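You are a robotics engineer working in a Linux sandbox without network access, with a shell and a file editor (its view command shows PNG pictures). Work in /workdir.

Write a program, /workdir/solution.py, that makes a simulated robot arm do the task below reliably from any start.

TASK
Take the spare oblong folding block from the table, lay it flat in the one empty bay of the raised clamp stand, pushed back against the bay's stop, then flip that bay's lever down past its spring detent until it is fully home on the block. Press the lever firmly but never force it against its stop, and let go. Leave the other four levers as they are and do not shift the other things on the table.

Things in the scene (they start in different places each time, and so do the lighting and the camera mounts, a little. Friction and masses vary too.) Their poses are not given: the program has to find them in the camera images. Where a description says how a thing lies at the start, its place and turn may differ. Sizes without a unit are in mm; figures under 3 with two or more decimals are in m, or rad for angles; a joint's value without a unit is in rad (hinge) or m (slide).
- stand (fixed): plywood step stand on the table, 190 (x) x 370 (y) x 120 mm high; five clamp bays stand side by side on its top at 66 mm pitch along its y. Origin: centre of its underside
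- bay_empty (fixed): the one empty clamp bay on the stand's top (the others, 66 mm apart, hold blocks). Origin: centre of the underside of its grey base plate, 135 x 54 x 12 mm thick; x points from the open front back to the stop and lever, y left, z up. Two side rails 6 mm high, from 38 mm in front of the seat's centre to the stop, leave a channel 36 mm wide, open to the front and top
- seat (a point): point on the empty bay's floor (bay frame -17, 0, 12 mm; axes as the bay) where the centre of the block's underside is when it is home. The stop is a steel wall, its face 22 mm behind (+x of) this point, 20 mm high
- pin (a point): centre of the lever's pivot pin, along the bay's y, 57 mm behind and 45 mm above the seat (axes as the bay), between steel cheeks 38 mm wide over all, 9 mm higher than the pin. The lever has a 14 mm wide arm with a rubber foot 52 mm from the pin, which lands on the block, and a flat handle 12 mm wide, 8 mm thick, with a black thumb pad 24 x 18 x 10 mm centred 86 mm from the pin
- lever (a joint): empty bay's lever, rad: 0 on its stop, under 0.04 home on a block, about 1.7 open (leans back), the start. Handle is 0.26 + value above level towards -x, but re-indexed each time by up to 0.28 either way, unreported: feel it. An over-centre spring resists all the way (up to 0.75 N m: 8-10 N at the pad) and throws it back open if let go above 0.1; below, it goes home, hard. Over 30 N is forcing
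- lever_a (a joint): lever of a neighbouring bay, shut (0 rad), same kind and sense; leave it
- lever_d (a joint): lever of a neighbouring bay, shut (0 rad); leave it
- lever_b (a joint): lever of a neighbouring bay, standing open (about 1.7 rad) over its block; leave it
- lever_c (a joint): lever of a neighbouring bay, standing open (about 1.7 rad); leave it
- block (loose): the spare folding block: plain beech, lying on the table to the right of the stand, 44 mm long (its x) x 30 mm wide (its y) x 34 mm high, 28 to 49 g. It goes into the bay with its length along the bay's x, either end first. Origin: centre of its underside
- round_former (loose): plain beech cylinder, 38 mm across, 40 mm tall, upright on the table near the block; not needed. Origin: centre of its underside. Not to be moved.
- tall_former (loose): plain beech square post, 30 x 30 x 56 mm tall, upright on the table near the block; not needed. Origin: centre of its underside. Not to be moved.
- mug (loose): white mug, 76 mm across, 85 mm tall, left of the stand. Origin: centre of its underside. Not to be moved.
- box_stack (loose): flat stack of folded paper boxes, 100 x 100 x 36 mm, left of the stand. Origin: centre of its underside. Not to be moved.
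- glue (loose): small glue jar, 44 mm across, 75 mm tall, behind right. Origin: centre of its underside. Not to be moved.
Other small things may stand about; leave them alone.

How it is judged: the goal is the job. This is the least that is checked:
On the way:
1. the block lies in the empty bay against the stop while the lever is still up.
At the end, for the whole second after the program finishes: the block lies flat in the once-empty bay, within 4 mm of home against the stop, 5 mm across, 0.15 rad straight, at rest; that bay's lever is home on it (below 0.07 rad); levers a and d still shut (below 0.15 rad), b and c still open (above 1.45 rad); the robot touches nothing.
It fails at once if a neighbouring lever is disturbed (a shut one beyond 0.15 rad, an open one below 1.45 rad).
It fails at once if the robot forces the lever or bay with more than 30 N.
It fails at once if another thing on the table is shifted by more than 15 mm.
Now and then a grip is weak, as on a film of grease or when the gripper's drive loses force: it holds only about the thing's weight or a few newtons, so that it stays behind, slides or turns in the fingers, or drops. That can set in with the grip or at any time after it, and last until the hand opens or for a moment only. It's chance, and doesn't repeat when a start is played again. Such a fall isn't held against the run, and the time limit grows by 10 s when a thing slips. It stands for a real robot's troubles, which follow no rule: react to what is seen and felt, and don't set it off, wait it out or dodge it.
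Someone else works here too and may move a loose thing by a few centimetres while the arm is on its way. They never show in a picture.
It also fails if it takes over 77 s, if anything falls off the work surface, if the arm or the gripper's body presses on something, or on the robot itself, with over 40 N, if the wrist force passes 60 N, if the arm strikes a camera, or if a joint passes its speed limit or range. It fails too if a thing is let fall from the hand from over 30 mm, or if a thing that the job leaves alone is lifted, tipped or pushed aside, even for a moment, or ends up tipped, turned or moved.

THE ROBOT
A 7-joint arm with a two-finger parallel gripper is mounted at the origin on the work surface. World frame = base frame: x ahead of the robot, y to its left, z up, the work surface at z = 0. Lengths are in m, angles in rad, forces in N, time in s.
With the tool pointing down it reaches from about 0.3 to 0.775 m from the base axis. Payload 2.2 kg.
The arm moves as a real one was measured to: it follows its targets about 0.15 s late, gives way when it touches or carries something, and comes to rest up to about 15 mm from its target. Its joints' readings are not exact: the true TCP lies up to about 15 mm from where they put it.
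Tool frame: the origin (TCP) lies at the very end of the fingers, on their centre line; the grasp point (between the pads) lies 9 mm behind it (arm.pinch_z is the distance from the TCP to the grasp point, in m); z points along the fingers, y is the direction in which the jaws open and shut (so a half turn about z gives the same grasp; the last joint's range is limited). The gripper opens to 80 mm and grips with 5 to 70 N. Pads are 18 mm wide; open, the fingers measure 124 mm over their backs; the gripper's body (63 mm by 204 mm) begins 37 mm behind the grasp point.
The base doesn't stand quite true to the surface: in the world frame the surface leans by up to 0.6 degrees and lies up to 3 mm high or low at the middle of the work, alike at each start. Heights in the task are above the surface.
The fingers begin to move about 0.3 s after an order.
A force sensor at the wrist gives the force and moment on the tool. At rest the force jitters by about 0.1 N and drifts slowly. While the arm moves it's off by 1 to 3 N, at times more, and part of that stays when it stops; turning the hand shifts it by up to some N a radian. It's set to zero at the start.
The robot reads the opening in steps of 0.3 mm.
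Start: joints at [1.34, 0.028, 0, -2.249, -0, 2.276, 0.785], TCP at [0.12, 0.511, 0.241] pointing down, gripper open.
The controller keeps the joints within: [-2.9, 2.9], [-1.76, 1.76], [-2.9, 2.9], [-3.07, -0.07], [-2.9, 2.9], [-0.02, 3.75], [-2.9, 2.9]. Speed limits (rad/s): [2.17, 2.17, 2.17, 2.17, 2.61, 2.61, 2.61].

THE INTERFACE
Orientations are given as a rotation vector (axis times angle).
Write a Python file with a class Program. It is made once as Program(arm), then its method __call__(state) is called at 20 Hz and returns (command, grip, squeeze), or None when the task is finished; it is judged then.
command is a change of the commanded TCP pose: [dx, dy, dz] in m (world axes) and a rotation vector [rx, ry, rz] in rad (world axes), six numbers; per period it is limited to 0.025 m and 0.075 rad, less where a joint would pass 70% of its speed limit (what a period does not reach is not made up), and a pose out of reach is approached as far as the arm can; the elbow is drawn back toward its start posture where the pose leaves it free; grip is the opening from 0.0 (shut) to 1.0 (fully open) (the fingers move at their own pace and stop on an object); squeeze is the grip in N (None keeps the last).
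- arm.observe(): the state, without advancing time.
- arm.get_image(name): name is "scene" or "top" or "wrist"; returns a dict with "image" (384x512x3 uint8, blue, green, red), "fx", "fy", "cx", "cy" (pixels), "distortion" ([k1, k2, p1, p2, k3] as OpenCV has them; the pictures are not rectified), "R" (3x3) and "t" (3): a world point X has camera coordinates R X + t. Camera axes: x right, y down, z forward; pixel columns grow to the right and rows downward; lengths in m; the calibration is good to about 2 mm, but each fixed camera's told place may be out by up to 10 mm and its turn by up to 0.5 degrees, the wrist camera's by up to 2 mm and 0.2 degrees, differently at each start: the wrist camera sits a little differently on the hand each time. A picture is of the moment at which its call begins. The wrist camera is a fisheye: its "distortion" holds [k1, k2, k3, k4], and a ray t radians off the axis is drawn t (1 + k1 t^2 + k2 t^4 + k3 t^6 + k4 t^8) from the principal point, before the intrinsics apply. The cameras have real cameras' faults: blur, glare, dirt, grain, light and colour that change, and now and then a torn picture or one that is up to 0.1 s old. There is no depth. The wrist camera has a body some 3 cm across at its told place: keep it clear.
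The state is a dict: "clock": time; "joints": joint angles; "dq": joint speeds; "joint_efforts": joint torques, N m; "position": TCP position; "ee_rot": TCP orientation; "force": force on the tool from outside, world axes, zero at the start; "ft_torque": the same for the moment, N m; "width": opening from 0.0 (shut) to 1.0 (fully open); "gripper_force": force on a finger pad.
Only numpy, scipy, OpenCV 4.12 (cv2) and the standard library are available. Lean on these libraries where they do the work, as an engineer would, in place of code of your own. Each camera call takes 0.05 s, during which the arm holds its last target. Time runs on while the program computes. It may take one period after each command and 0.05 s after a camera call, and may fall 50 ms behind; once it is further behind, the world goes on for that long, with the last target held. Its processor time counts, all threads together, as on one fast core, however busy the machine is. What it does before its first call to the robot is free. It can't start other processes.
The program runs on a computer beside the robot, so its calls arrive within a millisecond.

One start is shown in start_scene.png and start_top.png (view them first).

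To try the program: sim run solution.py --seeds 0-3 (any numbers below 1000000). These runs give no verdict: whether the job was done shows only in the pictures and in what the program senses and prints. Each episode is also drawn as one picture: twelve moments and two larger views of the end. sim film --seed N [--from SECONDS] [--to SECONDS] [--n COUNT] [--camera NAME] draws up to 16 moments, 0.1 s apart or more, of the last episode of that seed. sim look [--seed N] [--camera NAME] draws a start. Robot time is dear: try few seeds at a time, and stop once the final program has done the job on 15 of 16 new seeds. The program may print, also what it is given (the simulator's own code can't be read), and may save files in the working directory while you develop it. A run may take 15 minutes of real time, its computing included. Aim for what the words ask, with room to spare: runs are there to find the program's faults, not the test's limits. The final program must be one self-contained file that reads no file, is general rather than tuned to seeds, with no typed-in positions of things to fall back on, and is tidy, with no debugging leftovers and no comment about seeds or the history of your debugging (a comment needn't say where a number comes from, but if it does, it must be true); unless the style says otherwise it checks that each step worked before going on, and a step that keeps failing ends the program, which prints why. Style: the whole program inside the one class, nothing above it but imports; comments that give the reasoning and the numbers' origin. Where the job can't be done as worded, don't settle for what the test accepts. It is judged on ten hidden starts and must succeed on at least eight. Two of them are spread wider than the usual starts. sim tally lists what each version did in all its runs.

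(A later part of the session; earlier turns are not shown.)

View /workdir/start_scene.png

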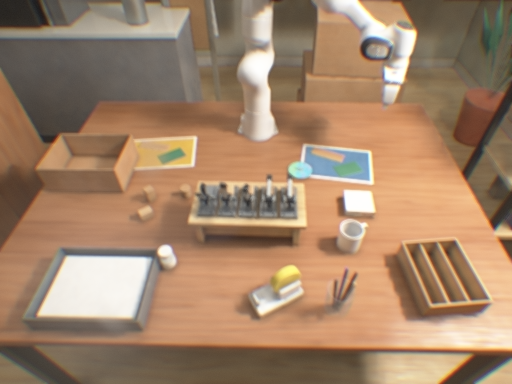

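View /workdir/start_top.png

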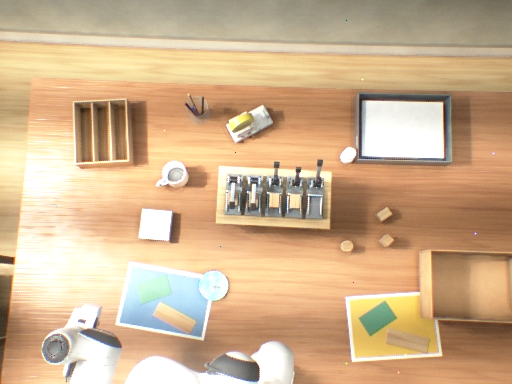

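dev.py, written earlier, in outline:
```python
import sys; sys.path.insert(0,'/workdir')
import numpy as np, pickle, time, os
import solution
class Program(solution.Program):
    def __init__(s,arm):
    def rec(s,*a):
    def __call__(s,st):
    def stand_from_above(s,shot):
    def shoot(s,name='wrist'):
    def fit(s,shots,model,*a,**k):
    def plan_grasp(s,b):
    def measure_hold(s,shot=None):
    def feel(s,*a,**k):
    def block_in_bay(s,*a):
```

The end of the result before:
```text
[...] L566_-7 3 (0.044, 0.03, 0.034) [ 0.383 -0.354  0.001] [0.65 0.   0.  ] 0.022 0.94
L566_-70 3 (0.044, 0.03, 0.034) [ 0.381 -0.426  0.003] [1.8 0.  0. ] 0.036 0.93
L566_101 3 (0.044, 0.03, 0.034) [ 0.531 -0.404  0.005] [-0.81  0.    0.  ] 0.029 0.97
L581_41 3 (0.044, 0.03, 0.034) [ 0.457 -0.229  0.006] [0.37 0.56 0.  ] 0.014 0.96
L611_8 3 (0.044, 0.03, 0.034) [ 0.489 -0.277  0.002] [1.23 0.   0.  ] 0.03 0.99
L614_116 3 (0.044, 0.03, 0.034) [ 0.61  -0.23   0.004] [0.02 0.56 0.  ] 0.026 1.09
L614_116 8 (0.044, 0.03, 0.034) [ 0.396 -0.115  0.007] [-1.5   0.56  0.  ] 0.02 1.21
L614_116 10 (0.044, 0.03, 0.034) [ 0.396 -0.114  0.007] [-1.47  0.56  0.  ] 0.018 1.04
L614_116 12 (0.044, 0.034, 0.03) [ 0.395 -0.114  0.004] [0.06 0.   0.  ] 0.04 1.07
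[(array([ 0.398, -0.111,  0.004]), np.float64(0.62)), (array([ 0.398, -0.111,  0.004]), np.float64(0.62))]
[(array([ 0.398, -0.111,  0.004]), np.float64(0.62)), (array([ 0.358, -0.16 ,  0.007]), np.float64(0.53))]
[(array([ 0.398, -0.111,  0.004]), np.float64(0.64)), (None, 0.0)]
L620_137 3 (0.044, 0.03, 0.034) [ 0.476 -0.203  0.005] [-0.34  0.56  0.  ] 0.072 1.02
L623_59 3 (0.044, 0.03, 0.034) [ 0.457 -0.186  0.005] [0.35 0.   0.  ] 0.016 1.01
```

```bash
cd /workdir && python -m pyflakes solution.py 2>&1 | head; awk 'length>120{print FNR": "length}' solution.py; sim run solution.py --seeds 20-23
```

```text
seed 20: ran (39.0 s, 3.5 s of it while the program computed)
  peaks (forces smoothed over 0.04 s; joint_speed as a share of its limit): {'wrist_N': 7.63, 'joint_speed': 0.9}; upsets: ['block was moved 26 mm at 10.7 s']
  printed:
    [  3.6 s] the empty bay is number 1 from the left
    [ 12.8 s] no room for the hand around the block; trying again
    [ 18.4 s] cannot find the block; trying again
    [ 22.7 s] cannot find the block; trying again
    [ 27.6 s] cannot find the block; trying again
    [ 32.6 s] cannot find the block; trying again
    [ 37.1 s] giving up: cannot find the block
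seed 21: stopped at 87.00 s: out of time (87.0 s, 3.48 s of it while the program computed)
  peaks (forces smoothed over 0.04 s; joint_speed as a share of its limit): {'wrist_N': 14.26, 'joint_speed': 0.74}
  printed:
    [  3.4 s] the empty bay is number 5 from the left
    [ 16.9 s] putting the block down to take a better hold
    [ 25.4 s] the jaws closed to 0 mm, not 30 mm; trying again
    [ 41.7 s] putting the block down to take a better hold
    [ 53.6 s] putting the block down to take a better hold
    [ 76.8 s] the arm does not reach its pose; trying again
seed 22: ran (54.97 s, 1.67 s of it while the program computed)
  peaks (forces smoothed over 0.04 s; joint_speed as a share of its limit): {'wrist_N': 45.1, 'joint_speed': 0.81}
  printed:
    [  3.6 s] the empty bay is number 1 from the left
    [ 16.6 s] putting the block down to take a better hold
    [ 47.2 s] the block is home (-0.4 mm along, +0.4 mm across, -0.01 rad)
    [ 49.3 s] the hand has met something; trying again
    [ 51.5 s] the hand has met something; trying again
    [ 53.7 s] giving up: the hand has met something
seed 23: ran (45.98 s, 5.28 s of it while the program computed)
  peaks (forces smoothed over 0.04 s; joint_speed as a share of its limit): {'wrist_N': 1.48, 'joint_speed': 0.6}; upsets: ['block was moved 27 mm at 9.9 s']
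  printed:
    [  3.9 s] the empty bay is number 4 from the left
    [ 12.6 s] no room for the hand around the block; trying again
    [ 19.2 s] no room for the hand around the block; trying again
    [ 24.0 s] no room for the hand around the block; trying again
    [ 33.1 s] no room for the hand around the block; trying again
    [ 39.5 s] no room for the hand around the block; trying again
    [ 44.0 s] giving up: no room for the hand around the block
seed 20 drawn, picture: /workdir/pics/film_52_20.png
seed 21 drawn, picture: /workdir/pics/film_52_21.png
seed 22 drawn, picture: /workdir/pics/film_52_22.png
seed 23 drawn, picture: /workdir/pics/film_52_23.png
4 run
```

```bash
cd /workdir && mkdir -p keep && cp pics/film_52_2*.png keep/; sim film --seed 21 --from 16 --to 44 --n 16 --camera wrist; sim film --seed 21 --from 48 --to 86 --n 16 --camera wrist;  sim film --seed 22 --from 46 --to 54 --n 12 --camera scene
```

View /workdir/pics/film_52_22.png

View /workdir/pics/film_52_20.png

View /workdir/pics/film_52_23.png

```text
picture: /workdir/pics/part_0_21.png
picture: /workdir/pics/part_1_21.png
picture: /workdir/pics/part_2_22.png
```

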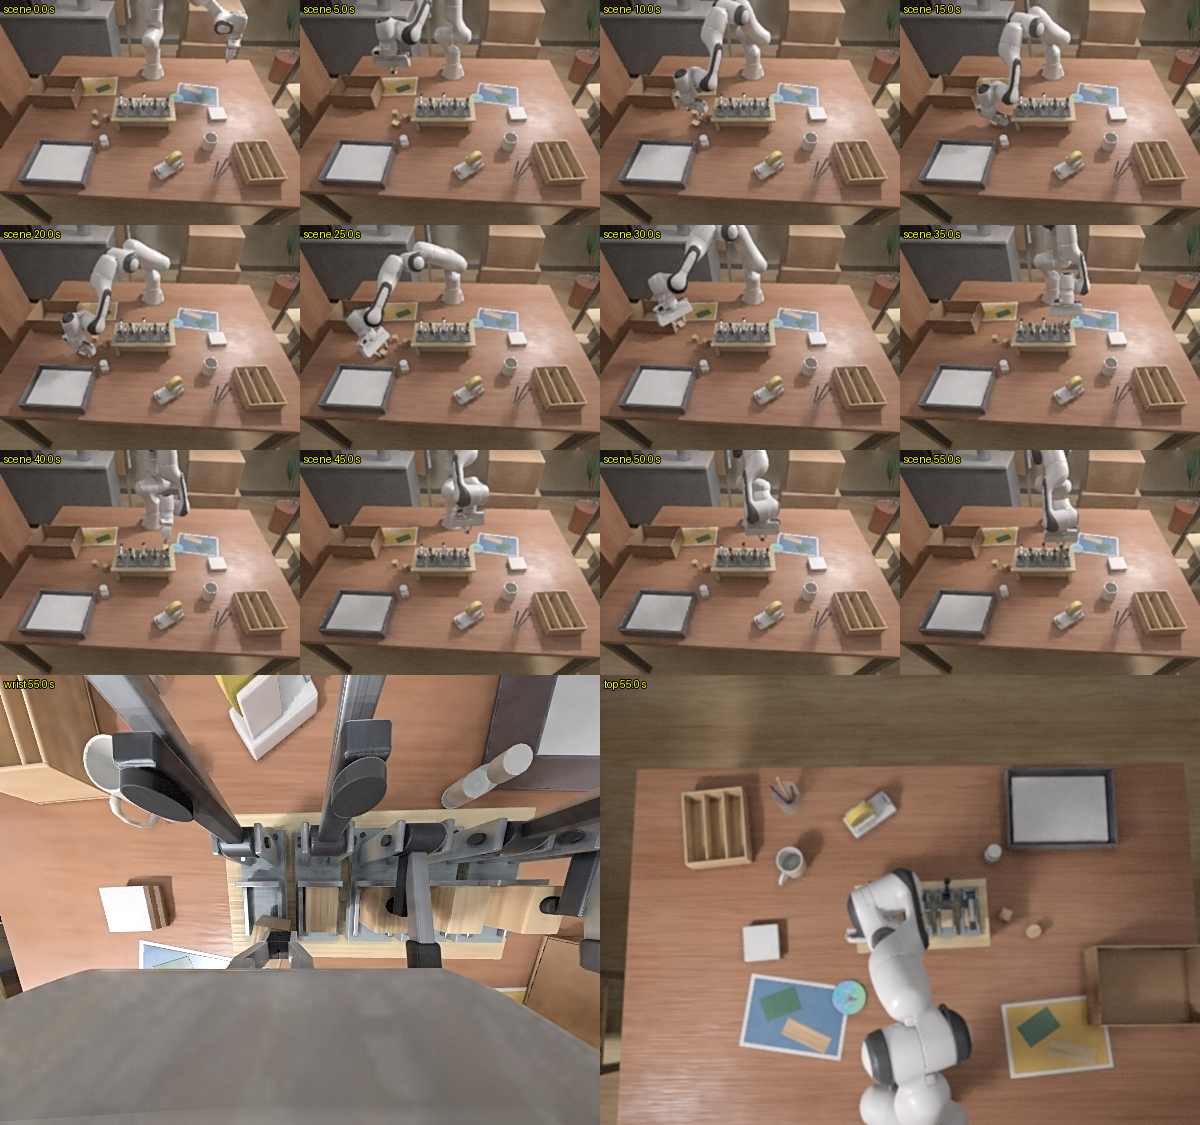

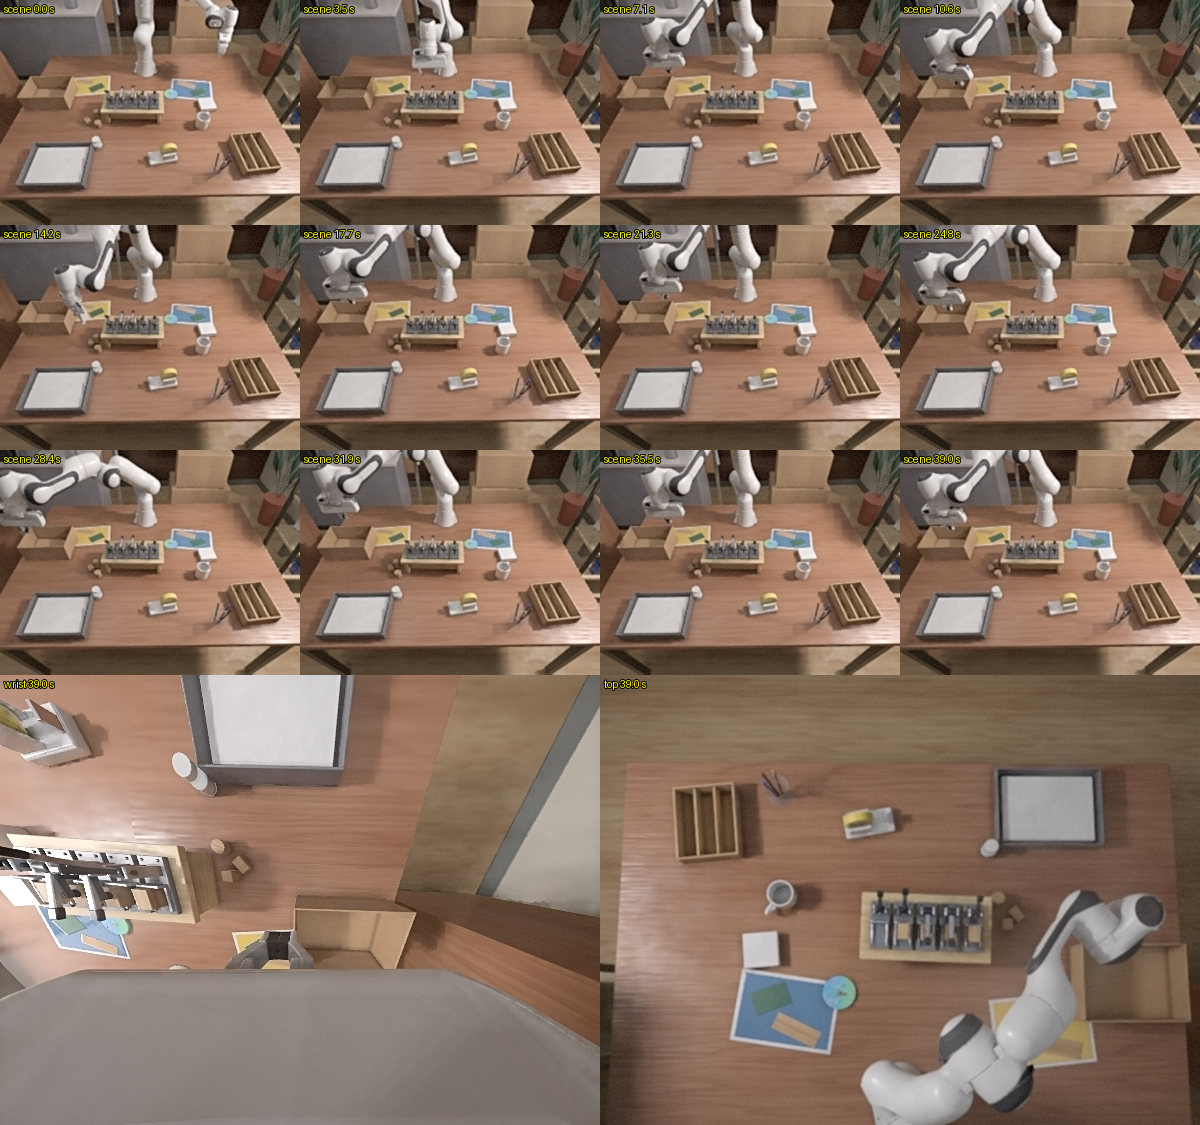

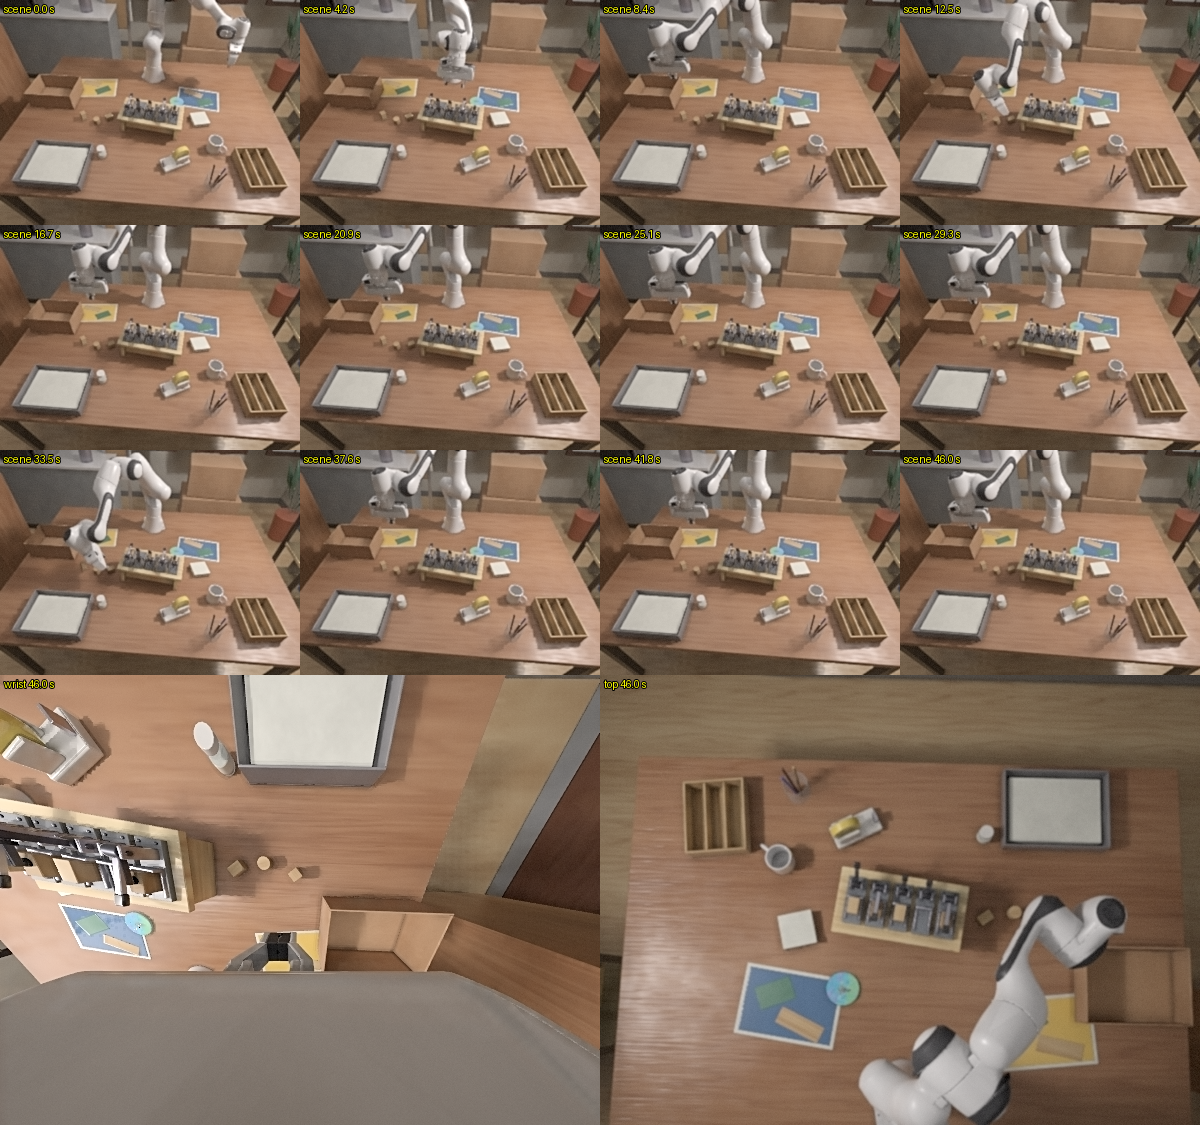

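View /workdir/pics/part_0_21.png

View /workdir/pics/part_1_21.png

View /workdir/pics/part_2_22.png

```bash
cd /workdir && cat > dev2.py <<'EOF'
import sys; sys.path.insert(0,'/workdir')
import dev
class Program(dev.Program):
    bad=0
    def say(s,t):
        super().say(t)
        if 'trying again' in t: s.bad+=1
    def __call__(s,st):
        r=super().__call__(st)
        return None if s.bad>=2 else r
EOF
sim run dev2.py --seeds 20,22,23; cat dv.py
```

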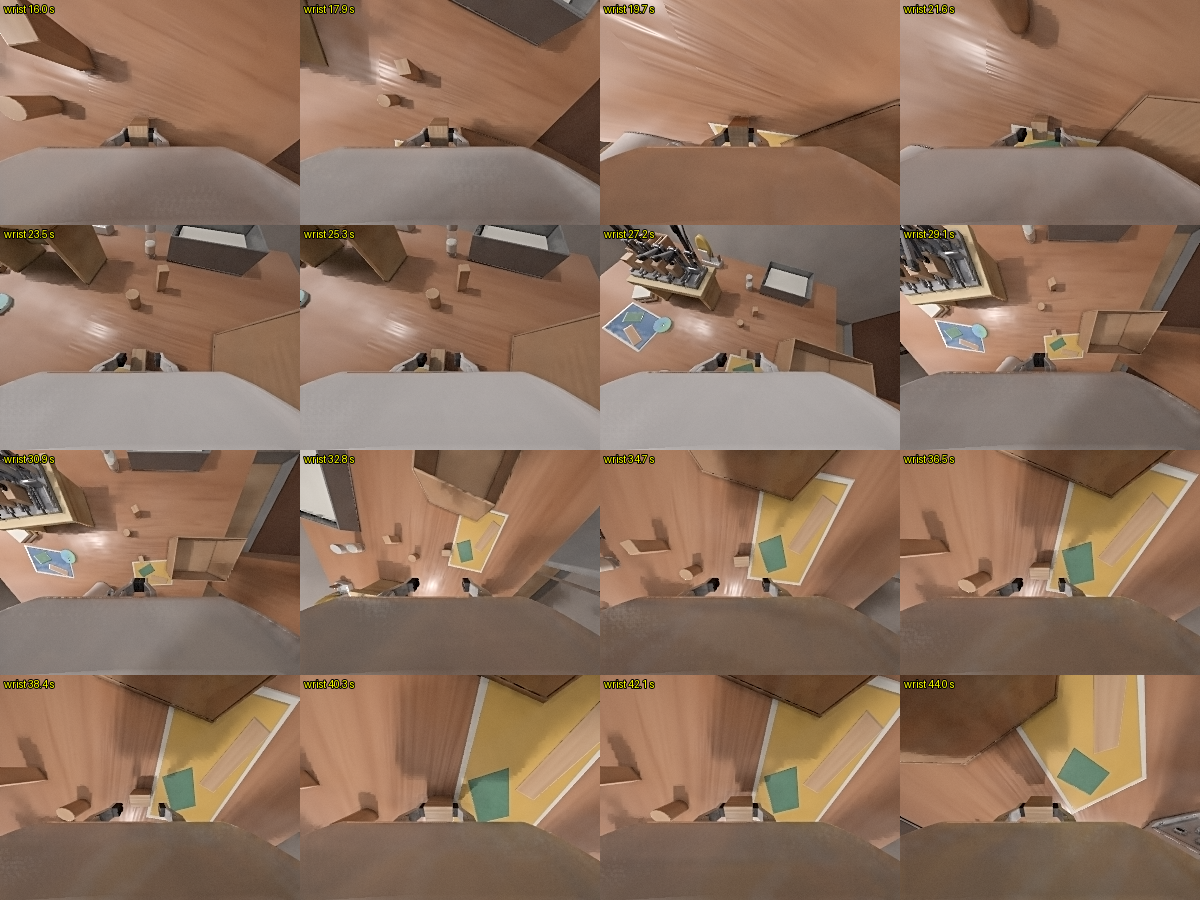

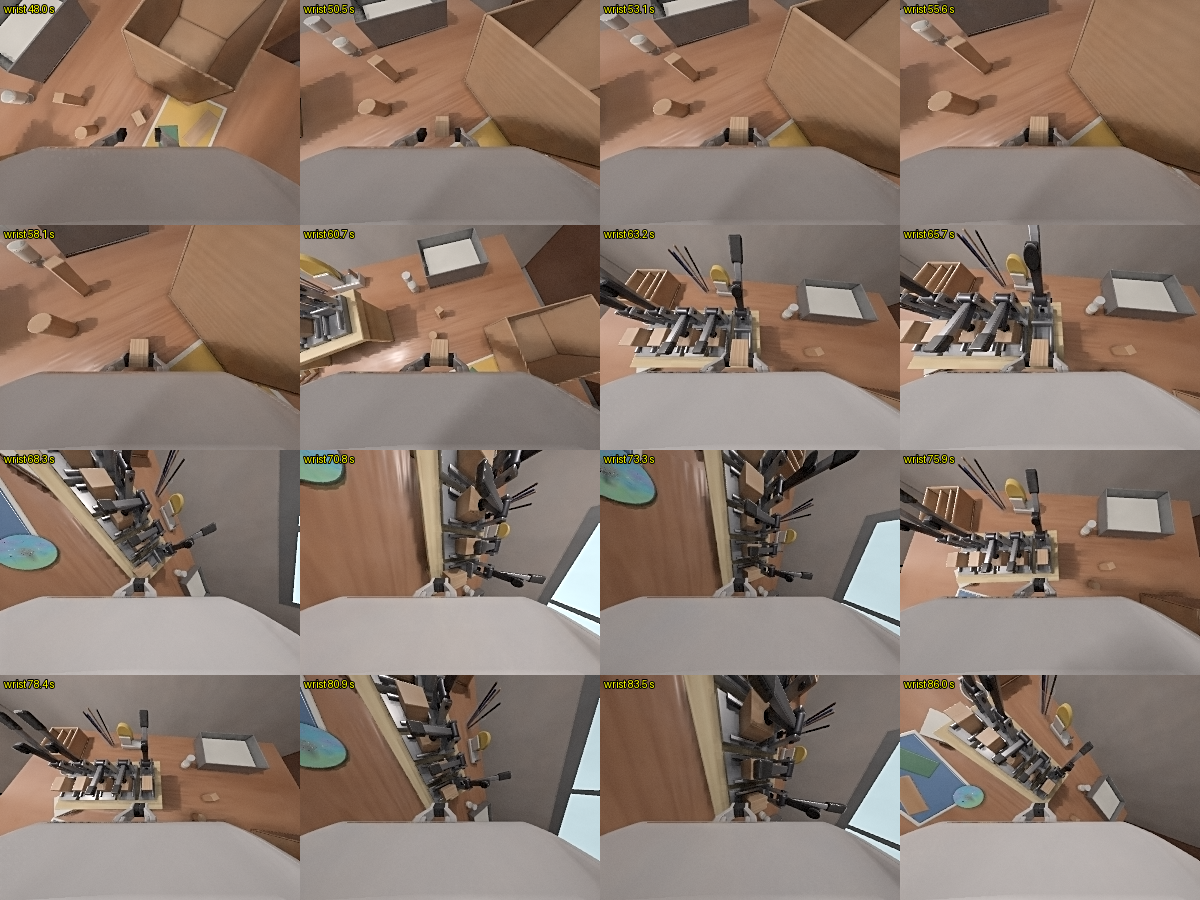

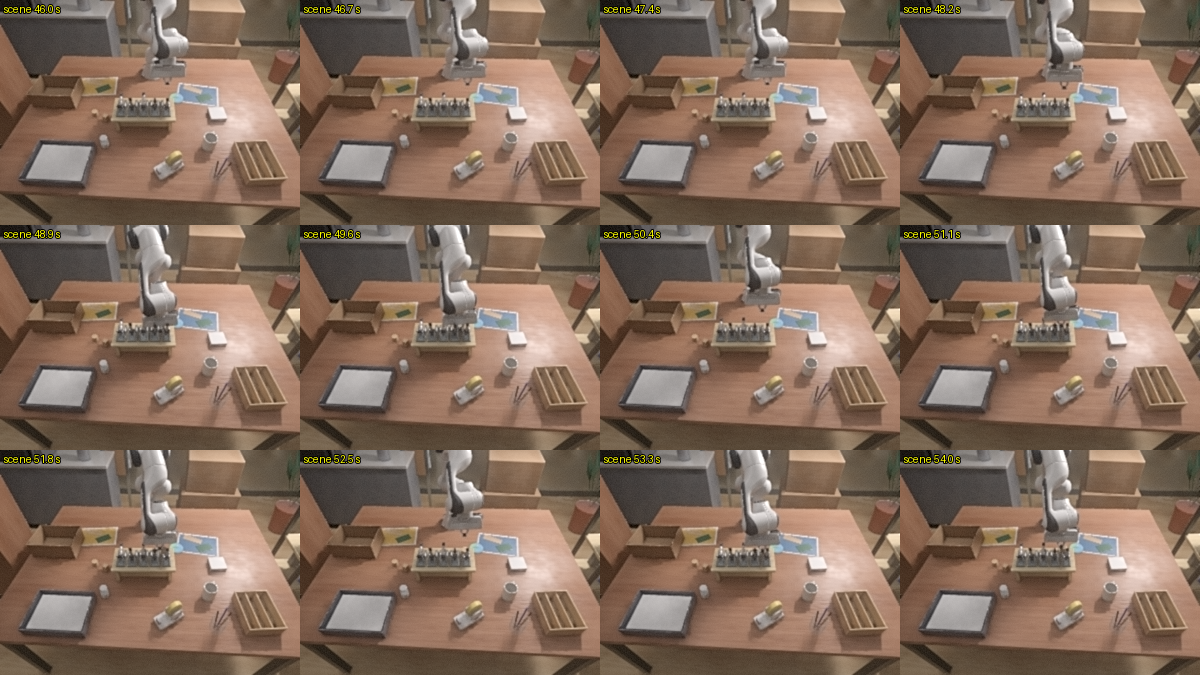

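```text
seed 20: ran (20.27 s, 2.08 s of it while the program computed)
  peaks (forces smoothed over 0.04 s; joint_speed as a share of its limit): {'wrist_N': 1.5, 'joint_speed': 0.67}; upsets: ['block was moved 26 mm at 10.9 s']
  printed:
    log L440_-85
    [  3.6 s] the empty bay is number 1 from the left
    [  9.2 s] plan (0.044, 0.03, 0.034) [ 0.522 -0.372  0.003] [-0.885  0.     0.   ] gap 0.008
    [ 12.9 s] no room for the hand around the block; trying again
    [ 18.6 s] cannot find the block; trying again
seed 22: stopped at 51.84 s: the arm or the gripper's body pressed on something with over 40 N (gripper body/arm wrist3 on lever_a_c5) (51.84 s, 1.82 s of it while the program computed)
  peaks (forces smoothed over 0.04 s; joint_speed as a share of its limit): {'wrist_N': 63.13, 'joint_speed': 0.77}
  printed:
    log L485_-34
    [  3.5 s] the empty bay is number 1 from the left
    [  7.8 s] plan (0.044, 0.03, 0.034) [ 0.546 -0.343  0.003] [-0.425  0.     0.   ] gap 0.018
    [ 11.0 s] plan (0.044, 0.03, 0.034) [ 0.549 -0.339  0.004] [-0.431  0.     0.   ] gap 0.018
    [ 12.9 s] plan (0.044, 0.03, 0.034) [ 0.549 -0.338  0.004] [-0.428  0.     0.   ] gap 0.017
    [ 16.7 s] held [-1.711 -0.592 13.606] tilt -0.000 w 0.0436
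    [ 16.7 s] putting the block down to take a better hold
    [ 19.8 s] feel True tcp [  71.298 -509.662 -115.949]
    [ 20.5 s] plan (0.044, 0.03, 0.034) [ 0.565 -0.409  0.006] [1.143 0.56  0.   ] gap 0.024
    [ 24.2 s] plan (0.044, 0.03, 0.034) [ 0.563 -0.412  0.002] [1.158 0.56  0.   ] gap 0.024
    [ 28.7 s] held [-3.005 -0.884 15.361] tilt 0.564 w 0.0296
    [ 33.8 s] held [-2.802 -0.29  14.402] tilt 0.564 w 0.0296
    [ 33.8 s] sight [-38.319  -5.293  26.441]
    [ 35.5 s] feel True tcp [-42.53   -0.407  13.795]
    [ 35.7 s] held [-2.798 -0.269 14.181] tilt 0.564 w 0.0296
    [ 35.7 s] sight [-36.339  -0.374   0.465]
    [ 42.5 s] feel True tcp [-32.579  -0.077  13.885]
    [ 47.4 s] in bay (0.044, 0.03, 0.034) [-0.457 -0.503  0.   ] 0.009
    [ 47.4 s] the block is home (-0.5 mm along, -0.5 mm across, +0.01 rad)
    [ 49.4 s] the hand has met something; trying again
seed 23: ran (21.48 s, 2.28 s of it while the program computed)
  peaks (forces smoothed over 0.04 s; joint_speed as a share of its limit): {'wrist_N': 1.48, 'joint_speed': 0.55}; upsets: ['block was moved 27 mm at 9.9 s']
  printed:
    log L491_14
    [  3.9 s] the empty bay is number 4 from the left
    [  8.1 s] plan (0.044, 0.03, 0.034) [ 0.47  -0.265  0.003] [2.129 0.3   0.   ] gap 0.019
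    [ 12.6 s] no room for the hand around the block; trying again
    [ 19.2 s] no room for the hand around the block; trying again
seed 20 drawn, picture: /workdir/pics/film_55_20.png
seed 22 drawn, picture: /workdir/pics/film_55_22.png
seed 23 drawn, picture: /workdir/pics/film_55_23.png
3 run
from show import *
def fk(q):
    a=[0,0,0,.0825,-.0825,0,.088];d=[.333,0,.316,0,.384,0,0];al=np.array([0,-1,1,1,-1,1,1])*np.pi/2;T=np.eye(4);o=[]
    for i in range(7):
        c,s,ca,sa=np.cos(q[i]),np.sin(q[i]),np.cos(al[i]),np.sin(al[i])
        T=T@np.array([[c,-s,0,a[i]],[s*ca,c*ca,-sa,-sa*d[i]],[s*sa,c*sa,ca,ca*d[i]],[0,0,0,1]]);o.append(T)
    return o
if __name__=='__main__':
  for n in sys.argv[2:]:
    L=load(n); S=[x for x in L if x[0]=='st']; print(n); P=mk(); ref=np.array([x[2] for x in S]); k=int(sys.argv[1])
    dev=[]
    for i,x in enumerate(S):
        w=ref[max(0,i-10):i+1,:3]; w=np.concatenate([w+(np.roll(w,1,0)-w)*f for f in (0,.25,.5,.75)])
        dev.append(np.linalg.norm(w-x[1]['position'],axis=1).min())
    print(' maxdev',*['%.0f:%.0f'%(S[i][1]['clock'],max(dev[i:i+40])*1e3) for i in range(0,len(S),40)])
    if k:
      for i in range(0,len(S),k):
        st=S[i][1];T=fk(st['joints']); print('%.1f'%st['clock'],st['position'].round(2),ref[i,3:].round(2),st['joints'].round(2),'elbow',T[3][:3,3].round(2),'wr',T[5][:3,3].round(2), ((T[6]@[0,0,.2192,1])[:3]-st['position']).round(3))
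```

```bash
cd /workdir && python dv.py 10 L485_-34 | sed -n '1,2p;58,120p' | cut -c1-150; cat > t11.py <<'EOF'
from dv import *
for f in sorted(glob.glob('d/L*')):
    L=load(f[2:-3]); S=[x for x in L if x[0]=='st']; B=[x[1] for x in L if x[0]=='bay']
    if not B: continue
    q=np.array([x[1]['joints'] for x in S]); p=np.array([x[2] for x in S]); i=np.nonzero(p[:,5]>1.5)[0]
    print(f,B[0][:2,3].round(2),'r %.2f az %.2f yaw %.2f'%(np.hypot(*B[0][:2,3]),np.arctan2(B[0][1,3],B[0][0,3]),np.arctan2(B[0][1,0],B[0][0,0])),'start',q[i[0],[2,4,5]].round(2),'end',q[i[-1],[2,4,5,6]].round(2),'last',q[-1,[2,4,5]].round(2),'max q5 %.2f'%np.abs(q[:,4]).max())
EOF
python t11.py
```

```text
L485_-34
 maxdev 0:12 2:10 5:8 7:9 9:7 12:7 14:9 16:16 19:12 21:18 23:7 25:7 27:5 29:12 31:15 33:4 35:7 38:7 40:6 42:10 44:17 46:19 48:145 50:175
30.6 [ 0.39 -0.32  0.22] [0.03 0.3  0.  ] [-0.96 -0.04  0.22 -2.45  0.5   2.5  -0.54] elbow [ 0.05 -0.04  0.65] wr [ 0.29 -0.26  0.42] [-0. -0. -0.]
31.1 [ 0.37 -0.17  0.21] [0.03 0.3  0.  ] [-0.74 -0.34  0.32 -2.77  0.56  2.58 -0.2 ] elbow [-0.01  0.04  0.66] wr [ 0.26 -0.12  0.42] [-0. -0. -0.]
31.6 [0.36 0.06 0.22] [0.03 0.3  0.  ] [-0.39 -0.64  0.71 -2.94  0.74  2.59  0.35] elbow [-0.11  0.1   0.62] wr [0.22 0.08 0.41] [ 0. -0.  0.]
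32.1 [0.36 0.09 0.21] [0.03 0.4  0.  ] [-0.36 -0.62  0.83 -2.94  0.8   2.69  0.47] elbow [-0.11  0.11  0.62] wr [0.21 0.11 0.39] [ 0. -0.  0.]
32.6 [0.41 0.09 0.19] [0.03 0.56 0.  ] [-0.39 -0.25  0.88 -2.89  0.84  3.2   0.42] elbow [-0.    0.07  0.65] wr [0.23 0.12 0.34] [ 0. -0.  0.]
33.1 [0.44 0.1  0.17] [0.03 0.56 0.  ] [-0.34 -0.02  0.8  -2.82  0.83  3.41  0.35] elbow [0.07 0.04 0.65] wr [0.25 0.12 0.31] [ 0. -0.  0.]
33.6 [0.44 0.09 0.17] [0.03 0.56 0.  ] [-0.22 -0.02  0.71 -2.8   0.98  3.43  0.22] elbow [0.07 0.04 0.65] wr [0.26 0.14 0.32] [ 0. -0.  0.]
34.3 [0.44 0.1  0.17] [0.04 0.56 0.  ] [-0.12  0.    0.6  -2.8   0.94  3.43  0.23] elbow [0.07 0.04 0.65] wr [0.26 0.14 0.32] [ 0. -0.  0.]
34.8 [0.44 0.1  0.15] [0.04 0.56 0.  ] [-0.05  0.06  0.52 -2.81  0.81  3.49  0.36] elbow [0.09 0.04 0.64] wr [0.25 0.13 0.3 ] [ 0. -0. -0.]
35.3 [0.44 0.1  0.15] [0.04 0.56 0.  ] [ 0.    0.08  0.45 -2.83  0.73  3.51  0.43] elbow [0.1  0.04 0.64] wr [0.25 0.12 0.29] [ 0. -0.  0.]
36.1 [0.44 0.1  0.15] [0.04 0.56 0.  ] [ 0.06  0.09  0.39 -2.83  0.7   3.53  0.45] elbow [0.1  0.04 0.64] wr [0.25 0.12 0.29] [ 0. -0.  0.]
36.6 [0.44 0.1  0.15] [0.04 0.56 0.  ] [ 0.11  0.09  0.34 -2.83  0.7   3.53  0.46] elbow [0.1  0.04 0.64] wr [0.25 0.12 0.29] [ 0. -0.  0.]
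37.1 [0.44 0.09 0.17] [0.04 0.56 0.  ] [ 0.19  0.02  0.31 -2.79  0.97  3.49  0.25] elbow [0.08 0.04 0.65] wr [0.25 0.14 0.31] [ 0. -0.  0.]
37.6 [0.43 0.1  0.19] [0.04 0.56 0.22] [ 0.2  -0.03  0.35 -2.61  1.79  3.41 -0.6 ] elbow [0.06 0.04 0.65] wr [0.3  0.18 0.37] [ 0. -0.  0.]
38.1 [0.43 0.1  0.19] [0.04 0.56 0.97] [ 0.27 -0.03  0.24 -2.54  2.1   3.4  -1.48] elbow [0.06 0.04 0.65] wr [0.32 0.18 0.39] [ 0. -0.  0.]
38.6 [0.41 0.1  0.19] [0.04 0.56 1.46] [ 0.46 -0.05  0.09 -2.58  2.07  3.41 -2.07] elbow [0.06 0.04 0.65] wr [0.3  0.19 0.39] [ 0. -0.  0.]
39.1 [0.4 0.1 0.2] [0.04 0.56 1.57] [ 0.56 -0.1   0.03 -2.68  1.86  3.43 -2.19] elbow [0.04 0.03 0.66] wr [0.27 0.18 0.38] [ 0. -0.  0.]
39.6 [0.4  0.1  0.18] [0.04 0.56 1.57] [ 0.58 -0.11 -0.01 -2.87  1.17  3.43 -1.54] elbow [0.04 0.02 0.66] wr [0.23 0.14 0.33] [ 0. -0.  0.]
40.1 [0.4  0.1  0.15] [0.04 0.56 1.57] [ 0.64 -0.03 -0.14 -2.95  0.7   3.51 -1.09] elbow [0.07 0.03 0.65] wr [0.21 0.11 0.29] [ 0. -0.  0.]
40.6 [0.4  0.1  0.15] [0.04 0.56 1.57] [ 0.64  0.01 -0.16 -2.95  0.62  3.54 -0.98] elbow [0.08 0.04 0.65] wr [0.21 0.11 0.29] [ 0. -0.  0.]
41.1 [0.42 0.1  0.15] [0.04 0.56 1.57] [ 0.62  0.03 -0.17 -2.91  0.59  3.54 -0.98] elbow [0.08 0.04 0.65] wr [0.23 0.11 0.29] [ 0. -0.  0.]
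41.6 [0.44 0.1  0.15] [0.04 0.56 1.57] [ 0.61  0.07 -0.18 -2.85  0.58  3.51 -0.98] elbow [0.09 0.05 0.64] wr [0.25 0.11 0.29] [ 0. -0.  0.]
42.1 [0.44 0.1  0.15] [0.04 0.56 1.57] [ 0.6   0.08 -0.19 -2.82  0.57  3.48 -1.  ] elbow [0.1  0.05 0.64] wr [0.25 0.11 0.29] [ 0. -0.  0.]
42.6 [0.45 0.1  0.15] [0.04 0.56 1.57] [ 0.6   0.08 -0.19 -2.82  0.57  3.47 -1.01] elbow [0.1  0.05 0.64] wr [0.26 0.11 0.29] [ 0. -0.  0.]
43.1 [0.44 0.1  0.14] [0.04 0.56 1.57] [ 0.61  0.08 -0.19 -2.83  0.59  3.47 -1.03] elbow [0.1  0.05 0.64] wr [0.25 0.11 0.29] [ 0. -0.  0.]
43.6 [0.42 0.09 0.18] [0.04 0.56 1.55] [ 0.66 -0.03 -0.11 -2.76  1.35  3.45 -1.69] elbow [0.06 0.04 0.65] wr [0.26 0.16 0.33] [ 0. -0.  0.]
44.1 [0.42 0.09 0.2 ] [0.04 0.51 1.21] [ 0.68 -0.04 -0.2  -2.5   2.25  3.44 -2.57] elbow [0.06 0.03 0.65] wr [0.33 0.17 0.41] [ 0. -0.  0.]
44.6 [0.43 0.1  0.24] [0.04 0.42 0.53] [ 0.72 -0.05 -0.36 -2.32  2.76  3.57 -2.68] elbow [0.06 0.02 0.65] wr [0.39 0.14 0.47] [ 0. -0.  0.]
45.1 [0.43 0.1  0.25] [0.04 0.35 0.  ] [ 1.17 -0.03 -0.84 -2.24  2.88  3.68 -2.26] elbow [0.07 0.02 0.65] wr [0.41 0.14 0.48] [ 0. -0.  0.]
45.6 [0.43 0.1  0.26] [0.04 0.35 0.  ] [ 1.92 -0.03 -1.6  -2.2   2.88  3.72 -2.05] elbow [0.08 0.02 0.65] wr [0.42 0.14 0.49] [ 0. -0.  0.]
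46.1 [0.43 0.1  0.25] [0.04 0.35 0.  ] [ 2.43 -0.04 -2.1  -2.19  2.88  3.72 -1.86] elbow [0.09 0.02 0.65] wr [0.42 0.14 0.48] [ 0. -0.  0.]
46.6 [0.44 0.1  0.25] [0.04 0.35 0.  ] [ 2.48 -0.07 -2.15 -2.18  2.88  3.72 -1.86] elbow [0.1  0.01 0.64] wr [0.43 0.14 0.48] [ 0. -0.  0.]
47.6 [0.44 0.1  0.25] [0.04 0.35 0.  ] [ 2.49 -0.06 -2.17 -2.18  2.88  3.73 -1.9 ] elbow [0.09 0.01 0.65] wr [0.43 0.14 0.48] [ 0. -0.  0.]
48.1 [0.44 0.09 0.25] [0.03 0.25 0.  ] [ 2.55 -0.06 -2.26 -2.17  2.88  3.73 -1.91] elbow [0.1  0.01 0.64] wr [0.44 0.13 0.48] [ 0. -0.  0.]
48.6 [0.49 0.07 0.2 ] [0.03 0.03 0.  ] [ 2.88 -0.3  -2.63 -2.    2.83  3.71 -1.95] elbow [ 0.17 -0.    0.61] wr [0.5  0.1  0.43] [ 0. -0.  0.]
49.1 [0.52 0.06 0.15] [0.03 0.05 0.  ] [ 2.89 -0.5  -2.66 -1.85  2.78  3.75 -1.98] elbow [ 0.22 -0.02  0.57] wr [0.55 0.09 0.38] [-0. -0.  0.]
49.6 [0.52 0.06 0.15] [0.03 0.09 0.  ] [ 2.9  -0.49 -2.67 -1.88  2.78  3.74 -1.99] elbow [ 0.22 -0.02  0.58] wr [0.54 0.09 0.38] [ 0. -0.  0.]
50.1 [0.44 0.07 0.2 ] [0.03 0.24 0.  ] [ 2.7  -0.24 -2.44 -2.12  2.87  3.75 -1.97] elbow [ 0.15 -0.01  0.62] wr [0.47 0.1  0.43] [ 0. -0.  0.]
50.6 [0.44 0.07 0.23] [0.03 0.08 0.  ] [ 2.56 -0.12 -2.29 -2.17  2.88  3.74 -1.94] elbow [0.11 0.   0.64] wr [0.45 0.11 0.46] [ 0. -0.  0.]
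51.1 [0.49 0.07 0.16] [0.03 0.   0.  ] [ 2.88 -0.42 -2.65 -1.95  2.85  3.75 -1.95] elbow [ 0.2  -0.01  0.59] wr [0.52 0.09 0.4 ] [ 0. -0.  0.]
51.6 [0.49 0.07 0.16] [0.03 0.   0.  ] [ 2.88 -0.42 -2.65 -1.95  2.82  3.75 -1.95] elbow [ 0.2  -0.01  0.59] wr [0.52 0.09 0.39] [ 0. -0.  0.]
d/L452_-28.pk [0.44 0.09] r 0.45 az 0.21 yaw 0.09 start [1.03 1.14 2.77] end [ 0.72  0.91  3.03 -1.26] last [ 0.06 -0.05  2.71] max q5 2.04
d/L461_128.pk [0.45 0.19] r 0.49 az 0.40 yaw 0.07 start [-0.73 -1.47  2.76] end [-0.16 -1.26  3.    0.67] last [ 0.07 -0.27  2.68] max q5 2.12
d/L476_182.pk [0.47 0.12] r 0.48 az 0.24 yaw -0.10 start [-0.02 -1.3   3.  ] end [-0.03 -1.19  3.01  0.63] last [ 0.08 -0.26  2.68] max q5 1.84
d/L485_-34.pk [0.48 0.1 ] r 0.49 az 0.20 yaw 0.03 start [0.07 2.03 3.42] end [-0.1   1.53  3.44 -1.87] last [-2.67  2.82  3.75] max q5 2.88
Traceback (most recent call last):
  File "/workdir/t11.py", line 6, in <module>
    print(f,B[0][:2,3].round(2),'r %.2f az %.2f yaw %.2f'%(np.hypot(*B[0][:2,3]),np.arctan2(B[0][1,3],B[0][0,3]),np.arctan2(B[0][1,0],B[0][0,0])),'start',q[i[0],[2,4,5]].round(2),'end',q[i[-1],[2,4,5,6]].round(2),'last',q[-1,[2,4,5]].round(2),'max q5 %.2f'%np.abs(q[:,4]).max())
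                                                                                                                                                            ~^^^
IndexError: index 0 is out of bounds for axis 0 with size 0
```

```bash
cd /workdir && cat > km.py <<'EOF'
from dv import *
from scipy.spatial.transform import Rotation as R
Q0=np.array([1.34,0.028,0,-2.249,0,2.276,.785])
LO=np.array([-2.9,-1.76,-2.9,-3.07,-2.9,-.02,-2.9]);HI=np.array([2.9,1.76,2.9,-.07,2.9,3.75,2.9]);VM=np.array([2.17]*4+[2.61]*3)
E=np.eye(4);E[:3,:3]=R.from_rotvec([0,0,-np.pi/4]).as_matrix();E[2,3]=.2192
def fj(q):
    T=fk(q); t=T[6]@E; Z=np.array([x[:3,2] for x in T]); O=np.array([x[:3,3] for x in T])
    return t,np.vstack([np.cross(Z,t[:3,3]-O).T,Z.T])
if __name__=='__main__':
    X=[];Y=[]
    for f in sorted(glob.glob('d/L*')):
        S=[x for x in load(f[2:-3]) if x[0]=='st']; q=np.array([x[1]['joints'] for x in S]); t=np.array([x[1]['clock'] for x in S])
        for i in range(10,len(q)-10,10):
            if t[i+10]-t[i-4]>.71 or np.abs(q[i,4])>2.7: continue
            y=0;x=0;n0=None
            for j in range(i,i+10):
                qm=(q[j]+q[j+1])/2; n=np.linalg.svd(fj(qm)[1])[2][-1]; n0=n if n0 is None else n0; n*=np.sign(n@n0)
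                y+=n@(q[j+1]-q[j]); x=x+n*(Q0-qm)
            X.append(x);Y.append(y)
    X=np.array(X);Y=np.array(Y); w=np.linalg.lstsq(X,Y,rcond=None)[0]; print(w.round(4),Y.std(),(Y-X@w).std())
    k=X.sum(1); w=k@Y/(k@k); print(w,(Y-k*w).std())
    import matplotlib; matplotlib.use('Agg'); import matplotlib.pyplot as p; p.plot(k/10,Y/10,'.'); p.savefig('v.png')
    print(np.round(R.from_matrix(fj(q[0])[0][:3,:3]).as_rotvec(),3),S[0][1]['ee_rot'])
EOF
python km.py
```

```text
[0.0003 0.0128 0.0233 0.1143 0.0273 0.0297 0.0007] 0.10194588070025691 0.07633521548934621
0.0033728738363106663 0.09576075275553896
Traceback (most recent call last):
  File "/workdir/km.py", line 22, in <module>
    import matplotlib; matplotlib.use('Agg'); import matplotlib.pyplot as p; p.plot(k/10,Y/10,'.'); p.savefig('v.png')
    ^^^^^^^^^^^^^^^^^
ModuleNotFoundError: No module named 'matplotlib'
```

```bash
cd /workdir && cat > km2.py <<'EOF'
from km import *
from multiprocessing import Pool
def err(T,t): return np.r_[T[:3,3]-t[:3,3],cv2.Rodrigues(T[:3,:3]@t[:3,:3].T)[0].ravel()]
def ik(q,T,lam,k,mask,it=3):
    q=q.copy()
    for i in range(it):
        t,J=fj(q); Jp=J.T@np.linalg.inv(J@J.T+lam**2*np.eye(6))
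        dq=Jp@err(T,t)
        if i==0:
            n=np.linalg.svd(J)[2][-1]; dq+=k*n*(n@((Q0-q)*mask))
        q=np.clip(q+dq,LO,HI)
    return q
D=[]
for f in sorted(glob.glob('d/L*')):
    S=[x for x in load(f[2:-3]) if x[0]=='st']
    if len(S)>800: D.append((f,np.array([x[1]['joints'] for x in S])))
def ev(p):
    o=[]
    for f,Q in D:
        e=[]
        for s in range(0,len(Q)-60,60):
            q=Q[s]
            for i in range(s+1,s+61): q=ik(q,fj(Q[i])[0],*p,it=2)
            e.append(np.linalg.norm(q-Q[i]))
        o+=e
    return np.mean(o),np.median(o)
if __name__=='__main__':
    M={'q3':[0,0,1,0,0,0,0],'2-6':[0,1,1,1,1,1,0],'2-4':[0,1,1,1,0,0,0],'35':[0,0,1,0,1,0,0],'all':[1]*7}
    ps=[(m,l,k) for m in M for l in(.003,.02) for k in(.01,.02,.035)]
    with Pool() as P:
        for p,r in zip(ps,P.map(ev,[(l,k,np.array(M[m])) for m,l,k in ps])): print(p,np.round(r,3))
EOF
nproc; OMP_NUM_THREADS=1 timeout 1500 python km2.py
```

```text
4
('q3', 0.003, 0.01) [0.254 0.167]
('q3', 0.003, 0.02) [0.248 0.125]
('q3', 0.003, 0.035) [0.279 0.094]
('q3', 0.02, 0.01) [0.254 0.166]
('q3', 0.02, 0.02) [0.247 0.124]
('q3', 0.02, 0.035) [0.281 0.096]
('2-6', 0.003, 0.01) [0.214 0.126]
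('2-6', 0.003, 0.02) [0.149 0.062]
('2-6', 0.003, 0.035) [0.172 0.04 ]
('2-6', 0.02, 0.01) [0.213 0.124]
('2-6', 0.02, 0.02) [0.148 0.06 ]
('2-6', 0.02, 0.035) [0.172 0.04 ]
('2-4', 0.003, 0.01) [0.247 0.159]
('2-4', 0.003, 0.02) [0.236 0.123]
('2-4', 0.003, 0.035) [0.276 0.088]
('2-4', 0.02, 0.01) [0.246 0.155]
('2-4', 0.02, 0.02) [0.235 0.123]
('2-4', 0.02, 0.035) [0.276 0.092]
('35', 0.003, 0.01) [0.222 0.143]
('35', 0.003, 0.02) [0.173 0.082]
('35', 0.003, 0.035) [0.19  0.038]
('35', 0.02, 0.01) [0.222 0.142]
('35', 0.02, 0.02) [0.183 0.083]
('35', 0.02, 0.035) [0.19  0.039]
('all', 0.003, 0.01) [0.455 0.366]
('all', 0.003, 0.02) [0.703 0.618]
('all', 0.003, 0.035) [0.876 0.753]
('all', 0.02, 0.01) [0.456 0.366]
('all', 0.02, 0.02) [0.7   0.615]
('all', 0.02, 0.035) [0.866 0.751]
```

```bash
cd /workdir && cat > km3.py <<'EOF'
from km2 import *
import km2
def ik2(q,T,lam,k,mask,clip,mode,it=3):
    q=q.copy()
    for i in range(it):
        t,J=fj(q); Jp=J.T@np.linalg.inv(J@J.T+lam**2*np.eye(6))
        dq=Jp@err(T,t)
        if i==0 or mode==2:
            g=(Q0-q)*mask*k/(it if mode==2 else 1)
            if mode==0: g=np.clip(g,-clip,clip)
            if mode==2: d=g-Jp@J@g
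            else:
                n=np.linalg.svd(J)[2][-1]; d=n*(n@g)
            if mode==1: d*=min(1,clip/max(1e-9,np.abs(d).max()))
            dq+=d
        q=np.clip(q+dq,LO,HI)
    return q
def ev(p):
    o=[]
    for f,Q in D:
        for s in range(0,len(Q)-60,60):
            q=Q[s]
            for i in range(s+1,s+61): q=ik2(q,fj(Q[i])[0],*p)
            o.append(np.linalg.norm(q-Q[i]))
    return np.mean(o),np.median(o),np.percentile(o,90)
if __name__=='__main__':
    m=np.array([0,1,1,1,1,1,0])
    ps=[(.02,k,m,c,mo) for k in(.03,.05,.1) for c in(.008,.015,.025) for mo in (0,1)]+[(l,k,m,1,2) for l in (.02,.05) for k in(.03,.05)]
    with Pool() as P:
        for p,r in zip(ps,P.map(ev,ps)): print(p[:2],p[3:],np.round(r,3))
EOF
OMP_NUM_THREADS=1 timeout 1500 python km3.py
```

```text
(0.02, 0.03) (0.008, 0) [0.193 0.08  0.444]
(0.02, 0.03) (0.008, 1) [0.14  0.034 0.224]
(0.02, 0.03) (0.015, 0) [0.173 0.045 0.381]
(0.02, 0.03) (0.015, 1) [0.154 0.033 0.188]
(0.02, 0.03) (0.025, 0) [0.178 0.04  0.325]
(0.02, 0.03) (0.025, 1) [0.155 0.033 0.188]
(0.02, 0.05) (0.008, 0) [0.199 0.091 0.457]
(0.02, 0.05) (0.008, 1) [0.165 0.073 0.262]
(0.02, 0.05) (0.015, 0) [0.214 0.083 0.459]
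(0.02, 0.05) (0.015, 1) [0.221 0.096 0.339]
(0.02, 0.05) (0.025, 0) [0.259 0.095 0.49 ]
(0.02, 0.05) (0.025, 1) [0.233 0.097 0.419]
(0.02, 0.1) (0.008, 0) [0.206 0.102 0.457]
(0.02, 0.1) (0.008, 1) [0.205 0.099 0.309]
(0.02, 0.1) (0.015, 0) [0.247 0.122 0.517]
(0.02, 0.1) (0.015, 1) [0.3   0.171 0.489]
(0.02, 0.1) (0.025, 0) [0.329 0.163 0.625]
(0.02, 0.1) (0.025, 1) [0.345 0.183 0.688]
(0.02, 0.03) (1, 2) [0.155 0.033 0.19 ]
(0.02, 0.05) (1, 2) [0.24  0.097 0.458]
(0.05, 0.03) (1, 2) [0.163 0.033 0.237]
(0.05, 0.05) (1, 2) [0.25  0.097 0.458]
```

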